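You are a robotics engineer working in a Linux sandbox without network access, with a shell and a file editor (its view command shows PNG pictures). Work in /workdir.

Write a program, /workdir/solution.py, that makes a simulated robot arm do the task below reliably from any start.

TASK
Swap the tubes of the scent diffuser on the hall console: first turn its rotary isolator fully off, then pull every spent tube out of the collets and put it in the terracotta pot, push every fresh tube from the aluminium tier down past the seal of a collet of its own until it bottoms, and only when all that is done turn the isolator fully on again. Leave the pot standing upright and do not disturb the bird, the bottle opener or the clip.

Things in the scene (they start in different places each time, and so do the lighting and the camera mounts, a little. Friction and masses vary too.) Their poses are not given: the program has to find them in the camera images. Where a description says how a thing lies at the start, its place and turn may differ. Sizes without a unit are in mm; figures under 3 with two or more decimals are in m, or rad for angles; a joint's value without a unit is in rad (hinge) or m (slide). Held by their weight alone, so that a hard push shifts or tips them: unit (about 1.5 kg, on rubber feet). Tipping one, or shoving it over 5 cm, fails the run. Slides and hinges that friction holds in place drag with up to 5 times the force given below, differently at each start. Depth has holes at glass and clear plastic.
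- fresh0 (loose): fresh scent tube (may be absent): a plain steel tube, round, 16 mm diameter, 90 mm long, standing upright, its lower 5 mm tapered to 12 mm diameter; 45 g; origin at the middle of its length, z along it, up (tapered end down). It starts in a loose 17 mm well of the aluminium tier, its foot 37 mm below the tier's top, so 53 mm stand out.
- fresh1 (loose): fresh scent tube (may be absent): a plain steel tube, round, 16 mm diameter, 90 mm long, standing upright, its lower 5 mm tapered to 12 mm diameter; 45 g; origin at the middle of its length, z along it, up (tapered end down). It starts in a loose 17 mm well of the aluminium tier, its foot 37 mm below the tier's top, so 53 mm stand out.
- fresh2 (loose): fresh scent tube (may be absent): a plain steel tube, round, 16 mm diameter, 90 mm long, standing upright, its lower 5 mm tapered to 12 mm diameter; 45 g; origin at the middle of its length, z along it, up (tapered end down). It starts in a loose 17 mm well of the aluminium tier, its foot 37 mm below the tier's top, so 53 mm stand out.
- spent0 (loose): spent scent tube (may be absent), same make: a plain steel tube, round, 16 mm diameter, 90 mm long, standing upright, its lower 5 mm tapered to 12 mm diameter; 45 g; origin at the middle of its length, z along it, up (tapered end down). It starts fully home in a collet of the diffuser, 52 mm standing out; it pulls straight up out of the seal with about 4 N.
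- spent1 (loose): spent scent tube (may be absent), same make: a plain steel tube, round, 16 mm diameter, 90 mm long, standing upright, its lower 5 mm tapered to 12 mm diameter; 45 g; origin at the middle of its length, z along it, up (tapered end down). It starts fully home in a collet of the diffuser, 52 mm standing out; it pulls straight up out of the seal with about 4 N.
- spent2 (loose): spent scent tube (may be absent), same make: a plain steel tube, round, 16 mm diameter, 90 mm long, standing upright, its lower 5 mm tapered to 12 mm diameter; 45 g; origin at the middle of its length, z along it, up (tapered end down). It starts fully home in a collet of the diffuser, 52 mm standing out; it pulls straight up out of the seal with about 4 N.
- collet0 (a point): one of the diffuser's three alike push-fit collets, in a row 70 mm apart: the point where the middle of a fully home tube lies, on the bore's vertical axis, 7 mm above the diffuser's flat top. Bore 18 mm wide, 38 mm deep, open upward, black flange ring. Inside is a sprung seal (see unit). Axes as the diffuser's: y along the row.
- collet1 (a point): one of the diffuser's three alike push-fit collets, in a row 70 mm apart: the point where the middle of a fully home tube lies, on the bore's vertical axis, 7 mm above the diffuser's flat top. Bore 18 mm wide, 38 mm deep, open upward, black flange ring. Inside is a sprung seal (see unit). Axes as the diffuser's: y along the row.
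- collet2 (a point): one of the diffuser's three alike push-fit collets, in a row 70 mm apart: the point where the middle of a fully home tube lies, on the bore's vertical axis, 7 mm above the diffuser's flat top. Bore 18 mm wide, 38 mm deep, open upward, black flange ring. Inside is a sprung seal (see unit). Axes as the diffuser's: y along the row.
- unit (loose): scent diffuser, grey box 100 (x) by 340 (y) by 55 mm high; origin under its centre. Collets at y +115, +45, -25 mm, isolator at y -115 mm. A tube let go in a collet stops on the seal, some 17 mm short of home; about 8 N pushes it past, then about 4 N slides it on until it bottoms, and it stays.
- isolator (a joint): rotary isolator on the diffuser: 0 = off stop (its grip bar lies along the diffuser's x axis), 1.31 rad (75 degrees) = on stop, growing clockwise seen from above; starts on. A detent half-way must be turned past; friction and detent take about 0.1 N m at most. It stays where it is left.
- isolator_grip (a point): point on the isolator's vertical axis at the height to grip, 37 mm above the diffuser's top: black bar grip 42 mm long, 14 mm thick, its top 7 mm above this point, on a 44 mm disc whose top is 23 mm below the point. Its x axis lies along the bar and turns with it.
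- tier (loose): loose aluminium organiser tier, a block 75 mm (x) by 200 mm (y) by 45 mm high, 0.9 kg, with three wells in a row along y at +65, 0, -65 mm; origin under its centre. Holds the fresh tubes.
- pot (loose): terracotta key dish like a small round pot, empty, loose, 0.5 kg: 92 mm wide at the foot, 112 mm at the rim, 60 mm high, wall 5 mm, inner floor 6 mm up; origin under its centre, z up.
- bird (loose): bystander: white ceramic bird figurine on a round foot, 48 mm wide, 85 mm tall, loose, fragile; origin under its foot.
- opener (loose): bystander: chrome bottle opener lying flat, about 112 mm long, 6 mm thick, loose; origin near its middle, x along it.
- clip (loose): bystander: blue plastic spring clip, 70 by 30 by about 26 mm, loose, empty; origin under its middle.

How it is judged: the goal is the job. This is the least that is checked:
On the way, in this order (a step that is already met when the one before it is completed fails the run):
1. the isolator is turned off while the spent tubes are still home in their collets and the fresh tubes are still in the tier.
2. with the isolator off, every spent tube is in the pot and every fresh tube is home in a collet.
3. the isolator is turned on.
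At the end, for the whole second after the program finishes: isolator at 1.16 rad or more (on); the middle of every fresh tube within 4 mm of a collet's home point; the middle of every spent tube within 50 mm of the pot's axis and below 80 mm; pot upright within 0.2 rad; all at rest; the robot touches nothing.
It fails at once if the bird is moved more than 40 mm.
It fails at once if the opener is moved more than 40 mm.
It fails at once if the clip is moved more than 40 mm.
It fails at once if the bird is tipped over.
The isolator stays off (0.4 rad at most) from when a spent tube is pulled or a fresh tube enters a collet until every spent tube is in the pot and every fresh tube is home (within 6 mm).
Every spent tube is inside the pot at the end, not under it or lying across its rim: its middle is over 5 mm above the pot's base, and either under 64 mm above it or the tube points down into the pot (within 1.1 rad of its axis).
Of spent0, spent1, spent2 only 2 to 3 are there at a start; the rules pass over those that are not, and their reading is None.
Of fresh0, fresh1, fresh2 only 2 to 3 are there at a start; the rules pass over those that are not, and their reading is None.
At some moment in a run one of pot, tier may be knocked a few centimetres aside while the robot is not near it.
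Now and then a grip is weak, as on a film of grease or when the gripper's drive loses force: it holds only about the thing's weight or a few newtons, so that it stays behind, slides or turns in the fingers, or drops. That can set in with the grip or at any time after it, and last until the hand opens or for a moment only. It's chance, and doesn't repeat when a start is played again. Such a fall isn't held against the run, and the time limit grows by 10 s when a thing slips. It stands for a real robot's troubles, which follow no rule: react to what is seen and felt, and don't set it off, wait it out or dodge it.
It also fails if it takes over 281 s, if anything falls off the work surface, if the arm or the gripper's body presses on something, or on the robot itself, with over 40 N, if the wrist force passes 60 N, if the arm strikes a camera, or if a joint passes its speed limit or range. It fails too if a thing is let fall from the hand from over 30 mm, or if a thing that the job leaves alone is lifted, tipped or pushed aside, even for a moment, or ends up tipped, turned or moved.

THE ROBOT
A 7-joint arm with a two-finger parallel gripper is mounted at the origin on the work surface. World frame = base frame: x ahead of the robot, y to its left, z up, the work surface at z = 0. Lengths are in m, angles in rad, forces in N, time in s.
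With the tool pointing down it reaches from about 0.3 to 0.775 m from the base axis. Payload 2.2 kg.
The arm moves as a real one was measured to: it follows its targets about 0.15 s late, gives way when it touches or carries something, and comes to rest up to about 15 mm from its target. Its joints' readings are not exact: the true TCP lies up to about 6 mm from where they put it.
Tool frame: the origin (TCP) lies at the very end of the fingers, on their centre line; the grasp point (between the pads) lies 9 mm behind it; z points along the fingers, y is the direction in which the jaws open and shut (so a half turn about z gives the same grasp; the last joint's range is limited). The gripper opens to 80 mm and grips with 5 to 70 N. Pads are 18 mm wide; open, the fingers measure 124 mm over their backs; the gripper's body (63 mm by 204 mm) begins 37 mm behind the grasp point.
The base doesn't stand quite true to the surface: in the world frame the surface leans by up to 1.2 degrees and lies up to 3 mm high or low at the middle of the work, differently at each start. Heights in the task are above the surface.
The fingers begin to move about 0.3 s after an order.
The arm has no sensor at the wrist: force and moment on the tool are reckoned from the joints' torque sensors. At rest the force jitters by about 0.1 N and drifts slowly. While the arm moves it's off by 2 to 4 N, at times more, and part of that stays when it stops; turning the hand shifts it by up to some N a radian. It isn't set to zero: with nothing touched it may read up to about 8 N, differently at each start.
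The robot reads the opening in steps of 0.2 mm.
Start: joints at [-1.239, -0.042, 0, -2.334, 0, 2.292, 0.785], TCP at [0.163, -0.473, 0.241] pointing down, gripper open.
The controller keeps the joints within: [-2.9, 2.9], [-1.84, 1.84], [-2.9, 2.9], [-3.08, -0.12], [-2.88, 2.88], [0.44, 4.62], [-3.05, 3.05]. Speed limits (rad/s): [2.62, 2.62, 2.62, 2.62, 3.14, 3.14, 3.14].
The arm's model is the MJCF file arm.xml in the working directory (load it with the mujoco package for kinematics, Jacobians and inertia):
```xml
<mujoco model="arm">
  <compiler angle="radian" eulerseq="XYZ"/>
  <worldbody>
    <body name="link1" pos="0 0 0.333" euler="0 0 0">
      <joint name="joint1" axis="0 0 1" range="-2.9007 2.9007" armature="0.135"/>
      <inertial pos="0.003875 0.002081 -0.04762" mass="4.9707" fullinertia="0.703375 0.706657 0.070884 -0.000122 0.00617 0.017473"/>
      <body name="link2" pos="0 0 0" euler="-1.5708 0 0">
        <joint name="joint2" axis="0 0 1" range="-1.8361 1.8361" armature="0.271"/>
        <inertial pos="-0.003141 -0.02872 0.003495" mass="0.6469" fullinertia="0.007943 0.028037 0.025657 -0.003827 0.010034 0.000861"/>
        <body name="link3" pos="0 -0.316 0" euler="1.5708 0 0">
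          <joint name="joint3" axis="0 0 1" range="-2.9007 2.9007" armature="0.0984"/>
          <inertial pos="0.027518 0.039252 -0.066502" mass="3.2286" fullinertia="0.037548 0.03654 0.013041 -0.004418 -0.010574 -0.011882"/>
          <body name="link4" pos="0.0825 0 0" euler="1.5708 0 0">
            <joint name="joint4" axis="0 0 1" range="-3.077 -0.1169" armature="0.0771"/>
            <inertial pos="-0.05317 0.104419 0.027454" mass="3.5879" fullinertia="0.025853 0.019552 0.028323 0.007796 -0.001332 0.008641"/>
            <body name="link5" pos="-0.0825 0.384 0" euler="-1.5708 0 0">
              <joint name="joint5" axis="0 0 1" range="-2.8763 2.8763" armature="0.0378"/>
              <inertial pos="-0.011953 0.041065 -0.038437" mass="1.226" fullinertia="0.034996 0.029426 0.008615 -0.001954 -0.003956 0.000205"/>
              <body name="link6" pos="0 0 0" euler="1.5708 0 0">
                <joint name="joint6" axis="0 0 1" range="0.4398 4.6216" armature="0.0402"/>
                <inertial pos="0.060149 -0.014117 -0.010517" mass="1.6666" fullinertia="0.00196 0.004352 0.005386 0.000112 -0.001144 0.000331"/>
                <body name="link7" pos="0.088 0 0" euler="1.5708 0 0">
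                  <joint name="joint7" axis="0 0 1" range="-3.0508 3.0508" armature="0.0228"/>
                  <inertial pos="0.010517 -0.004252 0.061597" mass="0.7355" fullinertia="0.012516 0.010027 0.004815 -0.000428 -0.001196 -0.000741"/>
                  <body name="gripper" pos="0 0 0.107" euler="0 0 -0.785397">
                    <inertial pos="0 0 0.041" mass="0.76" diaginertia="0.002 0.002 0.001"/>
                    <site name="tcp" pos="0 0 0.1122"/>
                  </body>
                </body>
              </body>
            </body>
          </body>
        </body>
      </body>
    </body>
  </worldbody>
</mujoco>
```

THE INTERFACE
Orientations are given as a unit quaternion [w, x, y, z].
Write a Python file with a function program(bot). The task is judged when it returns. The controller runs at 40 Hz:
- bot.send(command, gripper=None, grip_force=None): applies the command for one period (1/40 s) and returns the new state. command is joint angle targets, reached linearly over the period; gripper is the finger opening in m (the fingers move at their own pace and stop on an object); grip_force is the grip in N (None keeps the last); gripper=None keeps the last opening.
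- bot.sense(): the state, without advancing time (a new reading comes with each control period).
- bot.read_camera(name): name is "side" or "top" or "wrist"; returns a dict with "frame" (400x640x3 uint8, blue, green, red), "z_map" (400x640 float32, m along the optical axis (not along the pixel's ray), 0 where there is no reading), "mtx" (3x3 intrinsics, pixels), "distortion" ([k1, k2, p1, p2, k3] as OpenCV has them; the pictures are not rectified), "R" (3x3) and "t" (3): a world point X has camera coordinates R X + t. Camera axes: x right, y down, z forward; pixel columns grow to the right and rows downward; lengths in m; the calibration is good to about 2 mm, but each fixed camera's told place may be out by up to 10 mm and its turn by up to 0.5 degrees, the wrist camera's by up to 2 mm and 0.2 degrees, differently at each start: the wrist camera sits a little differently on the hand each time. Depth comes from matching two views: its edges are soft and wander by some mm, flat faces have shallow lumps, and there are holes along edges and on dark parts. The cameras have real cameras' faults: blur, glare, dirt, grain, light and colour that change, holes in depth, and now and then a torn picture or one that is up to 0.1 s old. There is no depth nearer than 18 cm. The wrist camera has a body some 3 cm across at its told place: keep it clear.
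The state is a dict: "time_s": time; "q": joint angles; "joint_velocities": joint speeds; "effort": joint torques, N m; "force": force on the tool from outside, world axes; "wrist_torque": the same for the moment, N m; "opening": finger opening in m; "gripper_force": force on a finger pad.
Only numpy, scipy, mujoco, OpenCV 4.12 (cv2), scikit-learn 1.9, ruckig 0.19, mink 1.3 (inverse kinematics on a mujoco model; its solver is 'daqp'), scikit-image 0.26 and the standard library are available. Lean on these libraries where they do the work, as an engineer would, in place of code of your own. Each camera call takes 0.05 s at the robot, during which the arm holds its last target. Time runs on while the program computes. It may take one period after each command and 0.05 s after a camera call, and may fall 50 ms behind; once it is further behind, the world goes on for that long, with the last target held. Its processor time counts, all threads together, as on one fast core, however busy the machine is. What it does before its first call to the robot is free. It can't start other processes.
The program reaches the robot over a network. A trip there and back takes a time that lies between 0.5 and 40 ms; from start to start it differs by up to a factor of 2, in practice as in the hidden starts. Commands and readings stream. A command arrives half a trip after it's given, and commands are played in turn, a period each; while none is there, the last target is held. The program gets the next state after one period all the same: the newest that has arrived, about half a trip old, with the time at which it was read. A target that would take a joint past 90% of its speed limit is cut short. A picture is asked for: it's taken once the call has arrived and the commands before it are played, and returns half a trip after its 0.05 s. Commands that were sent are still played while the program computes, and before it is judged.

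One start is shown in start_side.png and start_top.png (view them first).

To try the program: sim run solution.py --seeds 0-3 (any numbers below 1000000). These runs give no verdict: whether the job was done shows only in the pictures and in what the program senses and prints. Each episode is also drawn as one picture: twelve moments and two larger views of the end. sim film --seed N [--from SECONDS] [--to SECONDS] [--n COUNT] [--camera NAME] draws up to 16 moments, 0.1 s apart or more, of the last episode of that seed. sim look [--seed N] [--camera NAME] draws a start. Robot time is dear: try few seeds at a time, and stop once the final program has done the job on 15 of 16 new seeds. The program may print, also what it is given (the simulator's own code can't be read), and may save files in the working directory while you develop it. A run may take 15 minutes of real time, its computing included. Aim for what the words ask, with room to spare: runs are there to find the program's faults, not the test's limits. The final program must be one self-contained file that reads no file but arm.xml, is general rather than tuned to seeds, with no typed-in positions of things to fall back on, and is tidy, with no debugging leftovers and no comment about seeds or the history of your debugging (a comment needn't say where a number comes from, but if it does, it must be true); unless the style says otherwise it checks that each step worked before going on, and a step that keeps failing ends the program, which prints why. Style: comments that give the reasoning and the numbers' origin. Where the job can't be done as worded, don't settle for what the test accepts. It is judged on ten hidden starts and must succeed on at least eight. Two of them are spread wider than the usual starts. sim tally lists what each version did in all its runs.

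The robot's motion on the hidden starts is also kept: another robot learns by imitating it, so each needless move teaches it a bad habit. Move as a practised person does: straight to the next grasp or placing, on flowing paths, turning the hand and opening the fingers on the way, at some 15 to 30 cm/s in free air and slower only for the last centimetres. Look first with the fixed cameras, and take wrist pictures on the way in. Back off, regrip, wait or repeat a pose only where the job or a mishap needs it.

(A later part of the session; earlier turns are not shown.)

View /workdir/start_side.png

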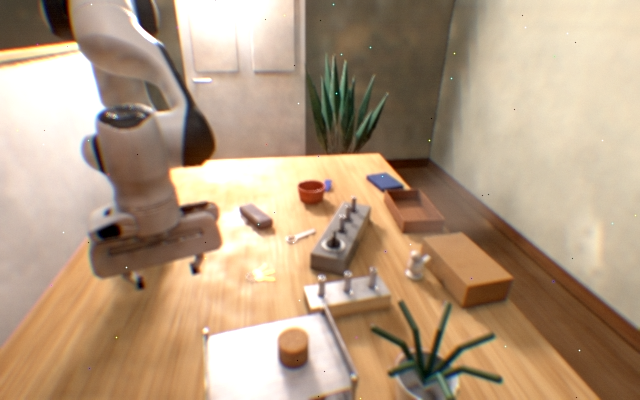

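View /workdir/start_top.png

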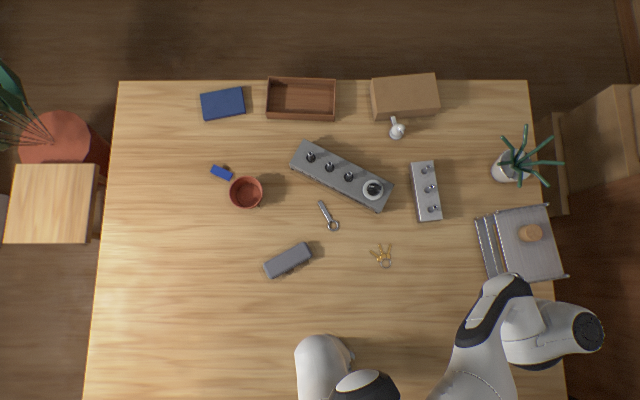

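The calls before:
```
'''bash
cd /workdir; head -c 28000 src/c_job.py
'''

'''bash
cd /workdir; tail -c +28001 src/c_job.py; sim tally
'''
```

```text


# ---------------------------------------------------------------- the job
GRIP_DEPTH = 0.028  # TCP below a tube's top: the whole pad bears, and the palm stays 18 mm clear
CARRY_HEIGHT = 0.20  # a tube held by its very end still clears the standing ones; depth works from here
HOP_HEIGHT = 0.15  # for the empty hand over the diffuser, 43 mm above the tubes
OPEN_WIDTH, GRIP_FORCE, FINGER_DELAY = 0.036, 50.0, 0.3
CRUISE_SPEED, LIFT_SPEED, LOWER_SPEED, TOUCH_SPEED, TURN_SPEED = 0.28, 0.22, 0.15, 0.04, 1.3
BLOCK_SCORE, POT_SCORE = 0.35, 0.38  # about half of what a clear view scores
ATTEMPTS = 5


class Retry(Exception):
    """A step went wrong in a way that another try may mend."""


class Empty(Exception):
    """No tube is where one was sought."""


class Slipped(Exception):
    """The tube has left the fingers."""


def box_points(low, high, spacing):
    """Points that fill a box."""
    axes = [np.linspace(a, b, int((b - a) / spacing) + 2) for a, b in zip(low, high)]
    return np.stack(np.meshgrid(*axes), axis=-1).reshape(-1, 3)


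# The hand in the tool frame.  The body's and camera's sizes are the task sheet's; those of the
# fingers (30 mm open) and of the wrist are estimates from pictures and the arm's model.
FINGER_POINTS = np.vstack([box_points([-0.009, -0.024, 0], [0.009, 0.024, 0], 0.004),
                           box_points([-0.011, -0.038, -0.03], [0.011, 0.038, -0.03], 0.006)])
HAND_POINTS = np.vstack([box_points([-0.032, -0.102, -0.11], [0.032, 0.102, -0.046], 0.014),
                         box_points([-0.14, -0.07, -0.28], [0.05, 0.07, -0.16], 0.04)])
CAMERA_POINTS = box_points([-0.016] * 3, [0.016] * 3, 0.02)

# A lying tube is stood up by a quarter turn of the hand, from leaning one way to leaning the other.
LEAN, GRIP_ABOVE_FOOT = 0.7, 0.065


def wrist_yaw(xy, yaw):
    """`yaw`, give or take whole turns, that has the last joint nearest its zero with the hand at `xy`."""
    middle = np.arctan2(xy[1], xy[0]) + np.pi / 4
    return middle + wrap(yaw - middle)


def pitched(yaw, pitch):
    """The turn with tool x toward `yaw` and the fingers swung that way by `pitch`."""
    return np.r_[yaw, pitch * unit_vector(yaw - np.pi / 2)]


def leaning_grasp(tube):
    """The grasp on a lying tube (its yaw toward its foot) from which the hand can stand it up."""
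    xy = tube.xy + (TUBE_LENGTH / 2 - GRIP_ABOVE_FOOT) * unit_vector(tube.yaw)
    return np.r_[xy, 0.002 + 0.009 * np.sin(LEAN)], pitched(wrist_yaw(xy, tube.yaw), LEAN)


class Job:
    def __init__(self, bot, model):
        self.survey(bot)
        self.arm = arm = Arm(bot, model, self.frame)
        # The arm is at rest, so this picture's pose gives the camera's place on the hand.
        view = View(bot.read_camera("wrist"), self.frame)
        self.mount = view.rotation @ arm.rotation, (view.eye - arm.position) @ arm.rotation
        # The joint readings put the hand's turn out by a degree or two; this is the rotation
        # vector from the turn they give to the true one.
        self.skew = np.zeros(3)
        self.floor = 0.0  # height of the surface under the hand
        self.holding = False
        self.foot = None  # the lower end of a tube held upright, in the tool frame
        self.gripped_foot, self.foot_sightings = None, []
        self.taken_from = self.let_go_at = None  # where the tube in hand stood, and where it was lost
        self.potted = []  # where tubes were stood, from the pot's axis
        self.bottomed = False  # whether the last push was felt to reach the bottom of the bore
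        self.isolator = ISOLATOR_TRAVEL
        # Of the two grasps on the bar, the one that keeps the last joint in mid-range.
        bearing = np.arctan2(*self.unit.along(ISOLATOR_Y)[::-1]) + 0.3 + ISOLATOR_TRAVEL / 2
        self.off_yaw = bearing + wrap(self.unit.yaw - bearing, np.pi)

    def say(self, text):
        print(f"{self.arm.state['time_s']:5.1f} s: {text}")

    def survey(self, bot):
        """Finds everything in the top camera; two pictures must agree, since one may be torn."""
        reach, last = Pose(np.array([0.45, 0.0])), None  # all that the arm can reach lies within 0.5 m
        for _ in range(10):
            shot = bot.read_camera("top")
            surface = fit_surface(View(shot, Frame(0, 0, 0)).cloud(4))
            if surface is None:
                continue
            self.frame = Frame(*surface)
            view = View(shot, self.frame)
            self.unit = isolator_end(view, find_block(view, UNIT_SIZE, reach, 0.5, 1.6))
            self.tier = find_block(view, TIER_SIZE, reach, 0.5, 1.6)
            self.pot = find_pot(view, reach, 0.5, 0.004)
            marks = np.array([self.unit.along(ISOLATOR_Y), self.tier.xy, self.pot.xy])
            clear = min(self.unit.score, self.tier.score) > BLOCK_SCORE and self.pot.score > POT_SCORE
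            if clear and last is not None and abs(marks - last[0]).max() < 0.012:
                break
            last = marks, view, self.unit.yaw
        else:
            raise Failure("the top camera doesn't show the diffuser, the tier and the pot")
        self.unit.yaw += wrap(last[2] - self.unit.yaw) / 2

        def occupied(block, ys, top):
            # A place is passed over only if it is seen to be empty; doubtful ones get a closer look.
            return [y for y in ys if sum(tube_evidence(v, block.along(y), top) for v in (view, last[1])) > -1.2]
        self.spent = occupied(self.unit, COLLET_YS, COLLET_TUBE_TOP)
        self.fresh = occupied(self.tier, WELL_YS, WELL_TUBE_TOP)

        points = view.cloud(1)
        points = points[(points[:, 2] > -0.02) & (points[:, 2] < 0.21)]  # anything higher is the arm
        self.relief = Relief(points)
        tall = points[points[:, 2] > COLLET_TUBE_TOP, :2]
        places = [*map(self.unit.along, COLLET_YS + (ISOLATOR_Y,)), *map(self.tier.along, WELL_YS)]
        self.tall = tall[np.all([np.linalg.norm(tall - xy, axis=1) > 0.03 for xy in places], axis=0)]

    def clear_yaw(self, xy):
        """The hand's usual yaw, or the nearest one that keeps its body and camera off tall things."""
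        def crowding(yaw):
            x, y = ((self.tall - xy) @ planar_axes(yaw)).T
            body = (abs(x) < 0.032 + 0.025) & (abs(y) < 0.102 + 0.025)
            return max(np.sum(body | (np.hypot(x - self.mount[1][0], y) < 0.05)), 4)  # a few may be noise
        yaws = self.off_yaw + np.array([0, 0.4, -0.4, 0.8, -0.8, 1.2, -1.2])
        return min(yaws[abs(yaws - np.arctan2(xy[1], xy[0]) - np.pi / 4) < 2.8], key=crowding)  # last joint's range

    # ------------------------------------------------------------ moving and looking
    def until(self, condition, timeout=12.0):
        """Runs the arm until `condition` holds, and tells whether it came to."""
        for _ in range(round(timeout / PERIOD)):
            if condition():
                return True
            self.arm.step()
            if self.holding and self.arm.state["opening"] < 0.011:
                raise Slipped
        return False

    def wait(self, seconds):
        self.until(lambda: False, seconds)

    @property
    def height(self):
        """Of the TCP's reference, above the surface."""
        return self.arm.up.position[0] - self.floor

    def go_to_height(self, height, speed):
        # Slowing down for a touch is done gently, or the soft arm would bob.
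        self.arm.up.aim(self.floor + height, speed, vigour=0.45 if speed <= TOUCH_SPEED else 1.0)

    def aim_hand(self, yaw, lean=(0, 0), speed=TURN_SPEED, duration=0.0):
        self.arm.turn.aim(np.r_[yaw, lean] - self.skew[[2, 0, 1]], speed, duration)

    def hand_axes(self):
        return Rotation.from_rotvec(self.skew).as_matrix() @ self.arm.rotation

    def resisted(self, unloaded, force, lag):
        """Whether something holds the sinking hand up.  The force reading alone is too noisy in motion."""
        return self.arm.lag[2] < -lag and self.arm.lift_force(2) > unloaded + force

    def look(self):
        """A wrist picture, turned about the TCP so that the surface in it is level."""
        pivot = self.arm.position
        view = View(self.arm.picture("wrist"), self.frame).turned(self.skew, pivot)
        view.floor = self.floor
        surface = fit_surface(view.cloud(8))
        if surface is not None and np.hypot(*surface[:2]) < 0.07:
            lean = np.array([-surface[1], surface[0], 0])
            self.skew += lean
            view = view.turned(lean, pivot)
            view.floor = surface @ np.r_[pivot[:2], 1]
            # A picture that is a little old shows the surface too far off while the hand sinks.
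            if abs(self.arm.up.velocity[0]) < 0.03:
                self.floor = view.floor
        if self.foot is not None and view.eye[2] - view.floor > 0.265:  # all behind the tube has depth
            self.measure_foot(view)
        return view

    def measure_foot(self, view):
        """Updates the held tube's foot from its outline.

        One view can't tell a lengthwise slide from an offset along tool x.  The grasp fixes the
        length to a millimetre unless the tube has slid, so over 5 mm in x counts as a slide.
        """
        rotation, eye = self.mount
        (shift, aside), score = match_tube_end(view.placed(rotation[:, ::-1], eye[::-1]), self.foot[::-1], True)
        if score < 0.72:
            return
        # The outline ends at the foot's near edge; these are its shifts per unit of z and of x.
        toward = eye[0] - self.foot[0] - FOOT_RADIUS
        per_z, per_x = (toward + FOOT_RADIUS) / toward, (self.foot[2] - eye[2]) / toward
        offset = shift / per_x + self.foot[0] - self.gripped_foot[0]
        if abs(offset) > 0.005:
            slide = offset * per_x / per_z
            self.say(f"the tube has slid {slide * 1000:.0f} mm in the fingers")
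            self.foot, self.foot_sightings = np.array([self.gripped_foot[0], self.foot[1], self.foot[2] + slide]), []
        else:
            self.foot_sightings.append(self.foot + [shift / per_x, aside, 0])
            self.foot = np.mean(self.foot_sightings, axis=0)

    def rise(self, cruise):
        """Heads up to `cruise`; returns once the fingers, or a tube's foot, are free to move sideways."""
        self.go_to_height(cruise, LIFT_SPEED)
        clear = UNIT_SIZE[2] + TUBE_LENGTH + 0.005 if self.holding else COLLET_TUBE_TOP + 0.008
        self.until(lambda: self.height > min(clear, cruise - 0.005))
        self.arm.yielding = self.arm.FREE

    def approach(self, guess, yaw, locate, cruise, hover, speed=LOWER_SPEED):
        """Flows up, across and down to `hover` height over a place, correcting it from pictures.

        `locate(view, place)` gives the place as a picture shows it, or None.  The hand, or the
        held tube's foot, is still sinking toward the place when that is returned.
        """
        arm = self.arm
        place = guess

        def steer(turn_share=0.0):
            offset = 0 if self.foot is None else (arm.orientation(yaw) @ self.foot)[:2]
            arm.across.aim(place - offset, CRUISE_SPEED)
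            self.aim_hand(yaw, duration=turn_share * arm.across.duration)

        def sight():
            """Takes a picture and steers by it; returns how far that moved the place."""
            nonlocal place
            seen = locate(self.look(), place)
            moved = np.inf if seen is None else np.linalg.norm(seen - place)
            place = place if seen is None else seen
            steer()
            return moved

        def arrive(distance):
            self.until(lambda: arm.across.distance_left < distance and arm.turn.distance_left < 6 * distance)

        self.rise(cruise)
        steer(turn_share=0.85)
        if arm.across.distance_left > 0.12:
            arrive(0.095)
            sight()
        for attempt in range(ATTEMPTS):
            arrive(0.01 if attempt else 0.045)
            self.until(lambda: self.height > cruise - 0.015)
            if sight() < 0.015:
                break
        else:
            raise Retry("the wrist camera doesn't show the place")
        arrive(0.03)
        self.go_to_height(hover - 0.055, speed)
        self.until(lambda: self.height < hover)
        # Go on only when two pictures agree: one may be torn or old, or the thing was just knocked.
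        for _ in range(ATTEMPTS):
            moved = sight()
            if moved < 0.005:
                return place
            self.go_to_height(hover, LIFT_SPEED)
            arrive(0.002)
        raise Retry("the place keeps changing in the pictures")

    def touch_down(self, landing):
        """Sinks until something is felt, expected at TCP height `landing`; returns how far above that."""
        arm = self.arm
        unloaded = arm.lift_force(12)
        self.go_to_height(landing - 0.012, LOWER_SPEED)
        self.until(lambda: self.height < landing + 0.047 or self.resisted(unloaded, 6, 0.005))
        self.go_to_height(landing - 0.012, TOUCH_SPEED)
        self.until(lambda: self.height < landing + 0.008 or self.resisted(unloaded, 5, 0.003))
        arm.yielding, unloaded = arm.ALONG_Z, min(arm.lift_force(12), unloaded + 2)
        self.until(lambda: self.resisted(unloaded, 3, 0.001) or arm.up.time_left <= 0)
        arm.relax()
        return arm.position[2] - self.floor - landing

    def grasp(self, height, thickness):
        """Sinks to `height`, the fingers closing as it arrives."""
        self.go_to_height(height, LOWER_SPEED)
        unloaded = self.arm.lift_force(12)
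        self.until(lambda: self.arm.up.time_left < FINGER_DELAY - 0.05 or self.resisted(unloaded, 8, 0.005))
        if self.resisted(unloaded, 8, 0.005):
            raise Retry("the fingers came down on something")
        self.close(thickness)

    def close(self, thickness):
        """Shuts the fingers and lets the hand settle on the thing; a grip felt to be weak is taken anew."""
        arm = self.arm
        for _ in range(ATTEMPTS):
            arm.opening, arm.grip_force = 0.0, GRIP_FORCE
            self.until(lambda: arm.state["opening"] < thickness + 0.003, 1.2)
            arm.yielding = arm.HELD
            self.until(lambda: arm.state["gripper_force"] > 0.8 * GRIP_FORCE, 0.25)
            self.wait(2 * PERIOD)
            arm.relax()
            square = abs(arm.state["opening"] - thickness) < 0.004
            if square and arm.state["gripper_force"] > 0.3 * GRIP_FORCE:
                return
            self.release()
            if not square:
                break
            self.say("the grip is weak; taking it anew")
            self.wait(FINGER_DELAY)
        raise Retry("the fingers didn't get a firm, square grip")

    def release(self):
        arm = self.arm
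        self.holding, self.foot, shut = False, None, arm.state["opening"]
        arm.opening = OPEN_WIDTH
        arm.relax()
        self.until(lambda: arm.state["opening"] > np.clip(shut + 0.004, 0.020, OPEN_WIDTH - 0.002), 1.5)
        arm.yielding = arm.FREE

    def persist(self, what, step):
        for _ in range(ATTEMPTS):
            try:
                return step()
            except Retry as trouble:
                self.say(f"{what}: {trouble}")
        raise Failure(f"{what} failed {ATTEMPTS} times")

    def notice_tubes(self, view, block, ys, top, waiting, current):
        """Adds to `waiting` the places where the wrist camera sees a tube that the top camera missed."""
        waiting += [y for y in ys if y not in waiting + [current]
                    and tube_evidence(view, block.along(y), view.floor + top) > 0.8]

    def take_tube(self, xy, top):
        """Grips the upright tube that the hand is sinking toward."""
        self.grasp(top - GRIP_DEPTH, 2 * TUBE_RADIUS)
        self.foot = (np.r_[xy, self.floor + top - TUBE_LENGTH] - self.arm.position) @ self.hand_axes()
        self.holding, self.taken_from, self.gripped_foot, self.foot_sightings = True, xy, self.foot.copy(), []
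        self.arm.yielding = self.arm.ALONG_Z

    # ------------------------------------------------------------ the isolator
    def locate_on_unit(self, view, y):
        """Where the collet or isolator at `y` is, or None; the diffuser's pose follows it.

        If glare or dirt hides it, its neighbours in the row stand in for it.
        """
        row = sorted((m for m in COLLET_YS + (ISOLATOR_Y,) if abs(m - y) < 0.1), key=lambda m: abs(m - y))
        for reach, mark in [(0.012, y), (0.03, y)] + [(0.012, mark) for mark in row[1:]]:
            xy = find_on_unit(view, mark, self.unit.along(mark), reach)
            if xy is not None:
                self.unit.xy = self.unit.xy + xy - self.unit.along(mark)
                return self.unit.along(y)
        return None

    def correct_heading(self, view):
        """Sets the skew about the vertical: the row of collets must run as the top camera had it."""
        xy = find_on_unit(view, min(COLLET_YS), self.unit.along(min(COLLET_YS)), 0.01)
        if xy is not None:
            heading = np.arctan2(*(xy - self.unit.along(ISOLATOR_Y))[::-1])
            self.skew[2] += np.clip(wrap(self.unit.yaw + np.pi / 2 - heading), -0.06, 0.06)

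    def inspect_isolator(self):
        """Rises from the isolator and measures its angle by depth; tells whether the bar was seen."""
        self.go_to_height(CARRY_HEIGHT + 0.01, LIFT_SPEED)
        self.until(lambda: self.height > CARRY_HEIGHT)
        yaws = self.unit.yaw - np.arange(-0.3, ISOLATOR_TRAVEL + 0.35, 0.1)
        for _ in range(ATTEMPTS):
            view = self.look()
            guess = Pose(self.unit.along(ISOLATOR_Y), view.floor)
            bar = match_block(view, (0.042, BAR_THICKNESS, BAR_TOP), guess, 0.006, yaws, 0.0015)
            if bar.score > BLOCK_SCORE:
                self.isolator = np.clip(self.unit.yaw - bar.yaw, 0, ISOLATOR_TRAVEL)
                return True
        return False

    def turn_isolator(self, goal, cruise):
        """Turns the bar from where it is to the stop at angle `goal`."""
        arm = self.arm

        def locate(view, place):
            xy = self.locate_on_unit(view, ISOLATOR_Y)
            if xy is not None and self.height > CARRY_HEIGHT - 0.02:
                self.correct_heading(view)
            return xy

        arm.opening = OPEN_WIDTH
        self.approach(self.unit.along(ISOLATOR_Y), self.off_yaw - self.isolator, locate, cruise, BAR_TOP + 0.045)
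        try:
            self.grasp(BAR_TOP - 0.02, BAR_THICKNESS)
        except Retry:
            self.inspect_isolator()
            raise
        # 0.045 rad past the stop leans on it with about 1 N m: twice the stiffest drag that
        # the task allows for, and too little to slew the diffuser.
        self.aim_hand(self.off_yaw - goal + 0.045 * np.sign(ISOLATOR_TRAVEL / 2 - goal), speed=1.0)
        # Flat jaws shut on the bar hold it parallel to the hand; a weak grip lets it prise them open.
        if self.until(lambda: arm.turn.time_left <= 0 or arm.state["opening"] > BAR_THICKNESS + 0.004):
            arm.turn.aim(arm.turn.position, 1.0)
        self.wait(0.1)
        axes = self.hand_axes()
        self.isolator = wrap(self.off_yaw - np.arctan2(axes[1, 0], axes[0, 0]))
        felt = abs(arm.state["opening"] - BAR_THICKNESS) < 0.0012 and abs(self.isolator - goal) < 0.06
        self.aim_hand(self.off_yaw - self.isolator)
        self.release()
        # At the end the hand has to rise anyway, so the feel is then checked by sight.
        if felt and goal == 0:
            self.isolator = goal
        elif not (abs(self.isolator - goal) < 0.09 if self.inspect_isolator() else felt):
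            raise Retry(f"the isolator stands at {self.isolator:.2f} rad")

    # ------------------------------------------------------------ spent tubes
    def tube_top(self, view, xy):
        """Height of the tube in the collet at `xy`, from home to resting on the seal; or None."""
        # The top's circle is sought once, then slid along its ray until it meets the collet's axis.
        middle = COLLET_TUBE_TOP + 0.009
        seen, score = find_circle(view, TUBE_END_EDGES, xy, middle, 0.016)
        ray = seen - view.eye[:2]
        share = ray @ (xy - view.eye[:2]) / (ray @ ray)
        top = view.eye[2] - view.floor + share * (view.floor + middle - view.eye[2])
        on_axis = np.linalg.norm(view.eye[:2] + share * ray - xy) < 0.005
        # A circle far lower than a tube's top could be is the empty bore.
        return top if score > CIRCLE_SCORE and on_axis and abs(top - middle) < 0.02 else None

    def take_from_collet(self, y, cruise, spent=True):
        """Grips the tube in a collet, at whatever height it stands."""
        top, absences = COLLET_TUBE_TOP, 0

        def locate(view, place):
            nonlocal top, absences
            xy = self.locate_on_unit(view, y)
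            if xy is None or self.arm.across.distance_left > 0.03:
                return xy
            if spent:
                self.notice_tubes(view, self.unit, COLLET_YS, COLLET_TUBE_TOP, self.spent, y)
            seen = self.tube_top(view, xy)
            if seen is not None:
                top = seen if seen > COLLET_TUBE_TOP + 0.006 else COLLET_TUBE_TOP
            elif tube_evidence(view, xy, view.floor + UNIT_SIZE[2] + 0.04) < -0.5:
                absences += 1
                if absences > 1:
                    raise Empty
                return None
            return xy

        self.arm.opening = OPEN_WIDTH
        xy = self.approach(self.unit.along(y), self.off_yaw, locate, cruise, COLLET_TUBE_TOP + 0.042)
        self.take_tube(xy, top)

    def pot_spot(self, yaw, seen):
        """A place on the pot's floor with room for the tube and the fingers, from the pot's axis."""
        spots = np.array([radius * unit_vector(angle) for radius in (0.0, 0.009, 0.018, 0.026)
                          for angle in np.arange(0, 2 * np.pi, np.pi / 8)])
        stood = [[*(spot + TUBE_RADIUS * unit_vector(angle)), POT_FLOOR + TUBE_LENGTH]
                 for spot in self.potted for angle in np.arange(0, 2 * np.pi, np.pi / 12)]
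        things = np.vstack([seen, np.reshape(stood, (-1, 3)), [[1, 1, 0]] * 3])
        apart = abs(things[None, :, :2] @ planar_axes(yaw) - spots[:, None])
        for_tube = np.linalg.norm(apart, axis=2) - TUBE_RADIUS
        for_fingers = np.where(things[:, 2] > POT_HEIGHT + 0.004, (apart - [0.011, 0.04]).max(axis=2), 1)
        # The third least counts, so that one or two stray depth readings don't rule a place out.
        room = np.partition(np.minimum(for_tube, for_fingers), 2, axis=1)[:, 2]
        # Given 6 mm of room, prefer the ends of a row along tool x, which leaves space for three.
        merit = np.minimum(room, 0.006) + 0.05 * abs(spots[:, 0]) + 0.01 * spots[:, 0] - 0.01 * abs(spots[:, 1])
        return planar_axes(yaw) @ spots[merit.argmax()]

    def stand_in_pot(self):
        """Stands the held tube on the pot's floor, so that it doesn't fall when let go."""
        yaw = self.clear_yaw(self.pot.xy)
        spot = self.pot_spot(yaw, np.zeros((0, 3)))

        def locate(view, place):
            nonlocal spot
            pot = find_pot(view, Pose(self.pot.xy, view.floor), 0.075, 0.003)
            if pot.score < POT_SCORE:
                pot = find_pot(view, Pose(self.pot.xy, view.floor), 0.15, 0.004)
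            if pot.score < POT_SCORE:
                return None
            if np.linalg.norm(pot.xy - self.pot.xy) > 0.018:
                self.potted = []  # it was knocked, and what stood in it may have toppled
            self.pot = pot
            if self.height > CARRY_HEIGHT - 0.01:
                points = view.cloud(3) - [*pot.xy, view.floor]
                radius = np.hypot(points[:, 0], points[:, 1])
                wall = np.interp(points[:, 2], [POT_FLOOR, POT_HEIGHT], [0.041, 0.051])  # its inner radius
                within = ((radius < wall - 0.007) & (points[:, 2] > POT_FLOOR + 0.008)
                          | (radius < 0.08) & (points[:, 2] > POT_HEIGHT + 0.008))
                spot = self.pot_spot(yaw, points[within & (points[:, 2] < COLLET_TUBE_TOP)])
            return pot.xy + spot

        self.approach(self.pot.xy + spot, yaw, locate, CARRY_HEIGHT, CARRY_HEIGHT - 0.02)
        above = self.touch_down(POT_FLOOR + self.foot[2])
        self.potted.append(spot)
        if above > 0.009:
            raise Retry(f"the tube met something {above * 1000:.0f} mm above the pot's floor")
        self.release()

    # ------------------------------------------------------------ fresh tubes
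    def take_from_tier(self, y):
        absences = 0

        def locate(view, place):
            nonlocal absences
            high = self.height > CARRY_HEIGHT - 0.03  # else the tier is too near for depth
            if high:
                guess = Pose(self.tier.xy, view.floor, self.tier.yaw)
                tier = find_block(view, TIER_SIZE, guess, 0.075, 0.4)
                if tier.score < BLOCK_SCORE:
                    tier = find_block(view, TIER_SIZE, guess, 0.15, 0.9)
                if tier.score < BLOCK_SCORE:
                    return None
                self.tier, place = tier, tier.along(y)
            xy, score = find_circle(view, TUBE_END_EDGES, place, WELL_TUBE_TOP, 0.012)
            if score > CIRCLE_SCORE:
                if high:
                    self.notice_tubes(view, self.tier, WELL_YS, WELL_TUBE_TOP, self.fresh, y)
                return xy
            if high and tube_evidence(view, place, view.floor + WELL_TUBE_TOP) < -0.7:
                absences += 1
                if absences > 2:
                    raise Empty
                return place if self.arm.across.distance_left > 0.05 else None
            return place if high else None

        self.arm.opening = OPEN_WIDTH
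        xy = self.tier.along(y)
        xy = self.approach(xy, self.clear_yaw(xy), locate, CARRY_HEIGHT, WELL_TUBE_TOP + 0.045)
        self.take_tube(xy, WELL_TUBE_TOP)

    def press_home(self, unloaded):
        """Pushes the held tube, its foot already in the bore, past the seal until it bottoms."""
        arm = self.arm
        arm.yielding = arm.HELD
        home = self.floor + COLLET_TUBE_TOP - TUBE_LENGTH + self.foot[2]
        # The arm yields about 1 mm per newton, so the reference must be aimed well below home.
        arm.up.aim(home - 0.03, 0.05)
        while True:
            before = arm.position[2]
            self.wait(PERIOD)
            short, force = arm.position[2] - home, arm.lift_force(2) - unloaded
            # The seal takes about 8 N, so a standstill under 13 N near home is the bottom.  If the
            # hand passes home without that, the fingers are sliding down the tube.
            self.bottomed = short < 0.006 and force > 13 and before - arm.position[2] < 0.0003
            if self.bottomed or short < -0.008 or force > 30 or arm.up.time_left <= 0:
                break
        if short > 0.008:
            raise Retry(f"the tube jammed {short * 1000:.0f} mm short of home")
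        self.bottomed |= abs(short) < 0.003 and force > 13
        self.release()

    def insert(self, y, nudge):
        """Brings the held tube over a collet, `nudge` from its axis in tool x and y, and pushes it in."""
        arm = self.arm
        self.foot_sightings = []
        self.approach(self.unit.along(y), self.off_yaw, lambda view, _: self.locate_on_unit(view, y),
                      CARRY_HEIGHT, CARRY_HEIGHT - 0.032, speed=0.12)
        arm.across.aim(arm.across.goal + arm.orientation(self.off_yaw)[:2, :2] @ nudge, 0.1)
        mouth = FLANGE_HEIGHT + self.foot[2]
        self.go_to_height(mouth - 0.03, TOUCH_SPEED)
        unloaded = arm.lift_force(12)
        self.until(lambda: self.height < mouth + 0.004 or self.resisted(unloaded, 7, 0.004))
        arm.yielding, unloaded = arm.ALONG_Z, min(arm.lift_force(12), unloaded + 2)

        def inside():  # the taper is 5 mm long: once that is in, the bore guides the tube
            return arm.position[2] - self.floor
```

```text
< mouth - 0.007

        self.until(lambda: inside() or self.resisted(unloaded, 8, 0.005), 3.0)
        if not inside():
            # The touch shows the tube's true length, which the pictures can't.
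            self.foot[2] = arm.position[2] - self.floor - FLANGE_HEIGHT
            raise Retry("the tube's foot missed the bore")
        self.press_home(unloaded)

    def ensure_home(self, y):
        """A tube must both be felt to bottom and be seen down, on the way up; else it is pushed again."""
        cruise = CARRY_HEIGHT if self.fresh else HOP_HEIGHT
        self.go_to_height(cruise, LIFT_SPEED)
        self.until(lambda: self.height > COLLET_TUBE_TOP + 0.022)
        for _ in range(3 if self.bottomed else 0):
            view = self.look()
            xy = self.locate_on_unit(view, y)
            top = None if xy is None else self.tube_top(view, xy)
            # The tube's play in the bore blurs this by 4 mm; one stuck on the seal is 17 mm higher.
            if top is not None and top < COLLET_TUBE_TOP + 0.006:
                return
        self.take_from_collet(y, cruise, spent=False)
        self.wait(0.1)
        self.press_home(self.arm.lift_force(3))
        raise Retry("it wasn't surely home, and was pushed again")

    def fit_in_collet(self, y):
        # Should the foot miss the bore twice, the pictures' weak direction (tool x) is searched first.
        nudges = iter([(0, 0), (0, 0), (0.003, 0), (-0.003, 0), (0, 0.003)])
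        self.persist("pushing a tube in", lambda: self.insert(y, next(nudges)))
        self.persist("checking a fresh tube", lambda: self.ensure_home(y))

    # ------------------------------------------------------------ a dropped tube
    def move(self, xy, yaw, lean=(0, 0), height=CARRY_HEIGHT):
        """Goes to a pose over the top of everything, and stops there."""
        arm = self.arm
        if self.height < min(height, CARRY_HEIGHT) - 0.02 or np.linalg.norm(xy - arm.position[:2]) > 0.03:
            self.rise(max(height, CARRY_HEIGHT))
        # The hand turns and travels upright: leaning, it would pass near the wrist's singularity.
        if np.hypot(*arm.turn.position[1:]) > 0.35:
            self.aim_hand(arm.turn.position[0] + self.skew[2], speed=0.8)
            self.until(lambda: arm.turn.distance_left < 0.1)
        arm.across.aim(xy, CRUISE_SPEED)
        self.aim_hand(yaw)
        self.until(lambda: arm.across.distance_left < 0.04 and arm.turn.distance_left < 0.2)
        self.aim_hand(yaw, lean, speed=0.8)
        self.until(lambda: arm.across.distance_left < 0.02 and arm.turn.distance_left < 0.15)
        self.go_to_height(height, LOWER_SPEED)
        self.until(lambda: max(arm.across.time_left, arm.turn.time_left, arm.up.time_left) <= 0)

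    def look_over(self, xy, height, yaw=None):
        """Moves to where the wrist camera, tilted back by 20 degrees, has `xy` in mid-picture."""
        yaw = np.arctan2(xy[1], xy[0]) if yaw is None else wrist_yaw(xy, yaw)
        xy = xy + (0.3 * height - 0.04) * unit_vector(yaw)
        self.move(xy * np.clip(np.hypot(*xy), 0.34, 0.72) / np.hypot(*xy), yaw, height=height)

    def watch_lying_tube(self, near):
        """The lying tube in view, once it has stopped rolling; or None."""
        last, misses = None, 0
        for _ in range(30):
            view = self.look()
            tube = min(find_lying_tubes(view), key=lambda t: np.linalg.norm(t.xy - near), default=None)
            misses += tube is None
            if misses == 3 or (tube and last and np.linalg.norm(tube.xy - last.xy) < 0.0015):
                self.relief.add(view, tube)
                return tube
            last = tube
            self.wait(0.5)
        return None

    def find_dropped(self, near, widely):
        """Looks for a lying tube about `near`, first from high up and then closely."""
        offsets = [(0, 0), (0.15, 0), (-0.2, 0), (0, 0.3), (0, -0.3), (-0.25, 0.3), (-0.25, -0.3)]
        for offset in offsets if widely else offsets[:1]:
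            self.look_over(near + offset, 0.28)
            tube = self.watch_lying_tube(near + offset)
            if tube:
                self.look_over(tube.xy, 0.14 + tube.floor)
                tube = self.watch_lying_tube(tube.xy)
            if tube:
                return tube
        raise Empty

    def fits(self, point, turn, gap):
        """Whether the hand can get to a pose, with its body and wrist `gap` above what is there."""
        arm = self.arm
        axes = arm.orientation(*turn)
        rest = np.vstack([HAND_POINTS, self.mount[1] + CAMERA_POINTS])
        if (self.relief.clearance(point + rest @ axes.T, wide=True) < gap
                or self.relief.clearance(point + FINGER_POINTS @ axes.T) < -0.002):  # the depth's noise
            return False
        here, over = np.r_[arm.across.position, CARRY_HEIGHT], np.r_[point[:2], CARRY_HEIGHT]
        return arm.rehearse([(np.r_[arm.across.position, arm.up.position], arm.turn.position),
                             (here, arm.turn.position * [1, 0, 0]), (over, turn * [1, 0, 0]), (over, turn), (point, turn)])

    def free_spot(self, near, footprint, headings, poses):
        """The nearest bare place, and a heading from the radial, at which all `poses(xy, heading)` fit."""
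        spots = sorted((radius * unit_vector(bearing) for radius in np.arange(0.34, 0.6, 0.025)
                        for bearing in np.arange(-1.0, 1.0, 0.06)), key=lambda xy: np.linalg.norm(xy - near))
        patch = box_points([-footprint[0], -footprint[1], 0], [*footprint, 0], 0.004)
        for bearing in (0.6, -0.6, None):
            for xy, turn in itertools.product(spots, headings):
                heading = np.arctan2(xy[1], xy[0]) + turn
                bare = self.relief.clearance(patch @ self.arm.orientation(heading).T + [*xy, 0]) > -0.003
                if bare and all(self.fits(*pose, 0.008) for pose in poses(xy, heading)):
                    return xy, heading
            if bearing is not None:
                self.look_over(0.42 * unit_vector(bearing), 0.28)
                self.relief.add(self.look())
        raise Failure("there is no free place to set the dropped tube down")

    def pick_lying(self, point, turn):
        """Grips a lying tube.  The fingers feel for what it lies on, and close along that."""
        self.arm.opening = 0.03
        self.move(point[:2], turn[0], turn[1:], point[2] + 0.11)
        if self.touch_down(point[2] - 0.001) > 0.006:
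            raise Retry("the fingers came down on something")
        self.close(2 * TUBE_RADIUS)
        self.holding = True

    def set_down(self, point, turn):
        self.move(point[:2], turn[0], turn[1:], point[2] + 0.11)
        self.touch_down(point[2])
        self.release()
        self.let_go_at = point[:2]
        self.wait(0.2)  # the fingers must be well clear of a tube that can roll or topple

    def grasps_from_above(self, tube):
        """(point, turn, shift from the tube's middle) of grasps on a lying tube, the plainest first."""
        # Next to a block, rolling the hand about the tube lifts that end of its body.  A grasp
        # somewhat askew also does, as the closing jaws swing the tube into line.
        yaws = sorted((wrist_yaw(tube.xy, tube.yaw + flip) for flip in (0, np.pi)),
                      key=lambda yaw: abs(yaw - self.arm.turn.position[0]))
        for askew, roll, shift, yaw in itertools.product(
                (0, 0.35, -0.35), (0, 0.12, -0.12, 0.2, -0.2, 0.28, -0.28), (0, 0.018, -0.018, 0.032), yaws):
            point = np.r_[tube.xy + shift * unit_vector(yaw), tube.floor + 0.002 + 0.021 * abs(roll)]
            yield point, np.r_[yaw + askew, roll * unit_vector(yaw + askew)], shift

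    def lay_out(self, tube):
        """Picks a tube up from above and lays it in the open; returns its pose, yaw toward its foot."""
        for point, turn, shift in self.grasps_from_above(tube):
            if self.fits(point, turn, 0.001):
                break
        else:
            raise Failure("the dropped tube lies where the hand can't grip it")
        self.pick_lying(point, turn)
        self.move(point[:2], turn[0])
        # Held this close to the camera, the outline shows whether the end on its side is the tapered one.
        end, taper = np.array([TUBE_LENGTH / 2 - shift, 0, -0.005]), 0.0
        for _ in range(5):
            view = self.look().placed(*self.mount)
            taper += match_tube_end(view, end, True)[1] - match_tube_end(view, end, False)[1]

        def poses(xy, heading):
            yaw = wrist_yaw(xy, heading if taper > 0 else heading + np.pi)
            return (np.r_[xy + shift * unit_vector(yaw), 0.002], np.r_[yaw, 0, 0]), leaning_grasp(Pose(xy, 0.0, heading))
        # Leaning with the fingers toward the base suits the arm best.
        xy, heading = self.free_spot(tube.xy, (0.055, 0.03), np.pi + np.array([0, -0.45, -0.9]), poses)
        self.set_down(*poses(xy, heading)[0])
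        return Pose(xy, 0.0, heading)

    def take_dropped(self):
        """Finds a dropped tube, stands it on its foot in the open, and grips it as usual."""
        self.arm.opening = OPEN_WIDTH
        laid = self.lay_out(self.find_dropped(self.let_go_at, True))
        self.look_over(laid.xy, 0.14, laid.yaw)
        tube = self.watch_lying_tube(laid.xy)
        if tube:
            tube.yaw = laid.yaw + wrap(tube.yaw - laid.yaw, np.pi)
        if not tube or not self.fits(*leaning_grasp(tube), 0.001):
            raise Retry("the tube rolled away")
        self.pick_lying(*leaning_grasp(tube))

        def poses(xy, heading):
            return [(np.r_[xy, GRIP_ABOVE_FOOT], pitched(heading, LEAN - np.pi / 2))]
        self.rise(CARRY_HEIGHT)
        xy, heading = self.free_spot(tube.xy, (0.02, 0.02), (0, 0.45, -0.45), poses)
        self.set_down(*poses(xy, heading)[0])

        def locate(view, place):
            seen, score = find_circle(view, TUBE_END_EDGES, place, TUBE_LENGTH, 0.02)
            return seen if score > CIRCLE_SCORE else None
        self.move(xy, heading)
        self.take_tube(self.approach(xy, heading, locate, CARRY_HEIGHT, TUBE_LENGTH + 0.045), TUBE_LENGTH)

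    # ------------------------------------------------------------ the whole task
    def transfer(self, what, take, place, goal, fell_in):
        """Takes a tube and places it, following it up wherever it slips from the fingers.

        Raises Empty if there was no tube.  `fell_in()` deals with one lost right over `goal()`,
        and tells whether it is there.
        """
        arm = self.arm
        source, self.let_go_at = take, None
        for _ in range(ATTEMPTS):
            try:
                self.persist(f"gripping {what}", source)
                return place()
            except Empty:
                if self.let_go_at is None:
                    raise
                if source is not take:
                    raise Failure(f"{what} was dropped and can't be found") from None
            except Slipped:
                self.say(f"{what} slipped from the fingers")
                self.holding, self.foot, self.let_go_at = False, None, arm.position[:2]
                arm.opening, arm.yielding = OPEN_WIDTH, arm.FREE
                arm.across.aim(arm.across.position + 0.25 * arm.across.velocity, CRUISE_SPEED)
                self.go_to_height(CARRY_HEIGHT, LIFT_SPEED)
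                if source is take and np.linalg.norm(self.let_go_at - self.taken_from) < 0.02:
                    continue  # most likely it stayed behind
                if fell_in(np.linalg.norm(self.let_go_at - goal())):
                    return None
            source = self.take_dropped
        raise Failure(f"{what} keeps slipping")

    def fell_in_pot(self, distance):
        """A tube lost over the pot is in it, unless it is seen lying outside or across the rim."""
        if distance > POT_RADIUS + 0.02:
            return False
        self.potted = []
        try:
            self.find_dropped(self.pot.xy, False)
        except Empty:
            return True
        return False

    def fell_in_collet(self, y, distance):
        """A tube lost over its collet may have dropped onto the seal; it is then pushed home."""
        if distance > 0.02:
            return False
        self.move(self.unit.along(y), self.off_yaw)
        view = self.look()
        if tube_evidence(view, self.unit.along(y), view.floor + COLLET_TUBE_TOP) < 0.5:
            return False
        self.bottomed = False
        self.persist("checking a fresh tube", lambda: self.ensure_home(y))
        return True

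    def run(self):
        self.persist("turning the isolator off", lambda: self.turn_isolator(0.0, CARRY_HEIGHT))
        self.say("isolator off")

        while self.spent:
            y = min(self.spent)  # from the isolator's end
            self.spent.remove(y)
            # Only the first is reached by a low hop, from the isolator.
            cruises = itertools.chain([CARRY_HEIGHT if self.potted else HOP_HEIGHT], itertools.repeat(CARRY_HEIGHT))
            with contextlib.suppress(Empty):
                self.transfer("a spent tube", lambda: self.take_from_collet(y, next(cruises)),
                              lambda: self.persist("standing a tube in the pot", self.stand_in_pot),
                              lambda: self.pot.xy, self.fell_in_pot)
                self.say("spent tube in the pot")

        free = sorted(COLLET_YS)
        while self.fresh and free:
            well = min(self.fresh, key=lambda y: np.linalg.norm(self.tier.along(y) - self.arm.position[:2]))
            self.fresh.remove(well)
            y = free[min(len(self.fresh), len(free) - 1)]  # so that the hand ends next to the isolator
            with contextlib.suppress(Empty):
                self.transfer("a fresh tube", lambda: self.take_from_tier(well), lambda: self.fit_in_collet(y),
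                              lambda: self.unit.along(y), lambda distance: self.fell_in_collet(y, distance))
                free.remove(y)
                self.say("fresh tube home")

        self.persist("turning the isolator on", lambda: self.turn_isolator(ISOLATOR_TRAVEL, HOP_HEIGHT))
        self.until(lambda: self.arm.up.time_left <= 0)
        self.say(f"isolator on, at {self.isolator:.2f} rad; done")


def program(bot):
    model = mujoco.MjModel.from_xml_path("arm.xml")
    try:
        Job(bot, model).run()
    except Failure as reason:
        print(f"Stopped: {reason}.")
version 1, dev/cap.py: 12 runs, on seeds 0-11; peak wrist force 0 N, highest fall 0 mm, largest shift of a thing to be left alone 0 mm
version 2, dev/probe.py: 3 runs, on seeds 0-2; peak wrist force 3 N, highest fall 0 mm, largest shift of a thing to be left alone 0 mm
version 3, dev/exc.py: 2 runs, on seeds 3-4; peak wrist force 2 N, highest fall 0 mm, largest shift of a thing to be left alone 0 mm
version 4, dev/x.py: 2 runs, on seeds 1-2; peak wrist force 23 N, highest fall 0 mm, largest shift of a thing to be left alone 46 mm
version 5, dev/x.py: 4 runs, on seeds 8-11; peak wrist force 44 N, highest fall 2 mm, largest shift of a thing to be left alone 55 mm
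version 6, dev/x.py: 4 runs, on seeds 0-3; peak wrist force 22 N, highest fall 0 mm, largest shift of a thing to be left alone 61 mm
version 7, dev/x.py: 4 runs, on seeds 4-7; peak wrist force 5 N, highest fall 100 mm, largest shift of a thing to be left alone 3 mm
version 8, dev/x.py: 4 runs, on seeds 4-7; peak wrist force 10 N, highest fall 98 mm, largest shift of a thing to be left alone 2 mm
version 9, dev/x.py: 4 runs, on seeds 4-7; peak wrist force 16 N, highest fall 90 mm, largest shift of a thing to be left alone 0 mm
version 10, dev/x.py: 4 runs, on seeds 4-7; peak wrist force 22 N, highest fall 111 mm, largest shift of a thing to be left alone 28 mm
version 11, dev/x.py: 4 runs, on seeds 4-7; peak wrist force 29 N, highest fall 94 mm, largest shift of a thing to be left alone 30 mm
version 12, dev/x.py: 8 runs, on seeds 20-27; peak wrist force 21 N, highest fall 2 mm, largest shift of a thing to be left alone 63 mm
The program as it stands hasn't run.
```

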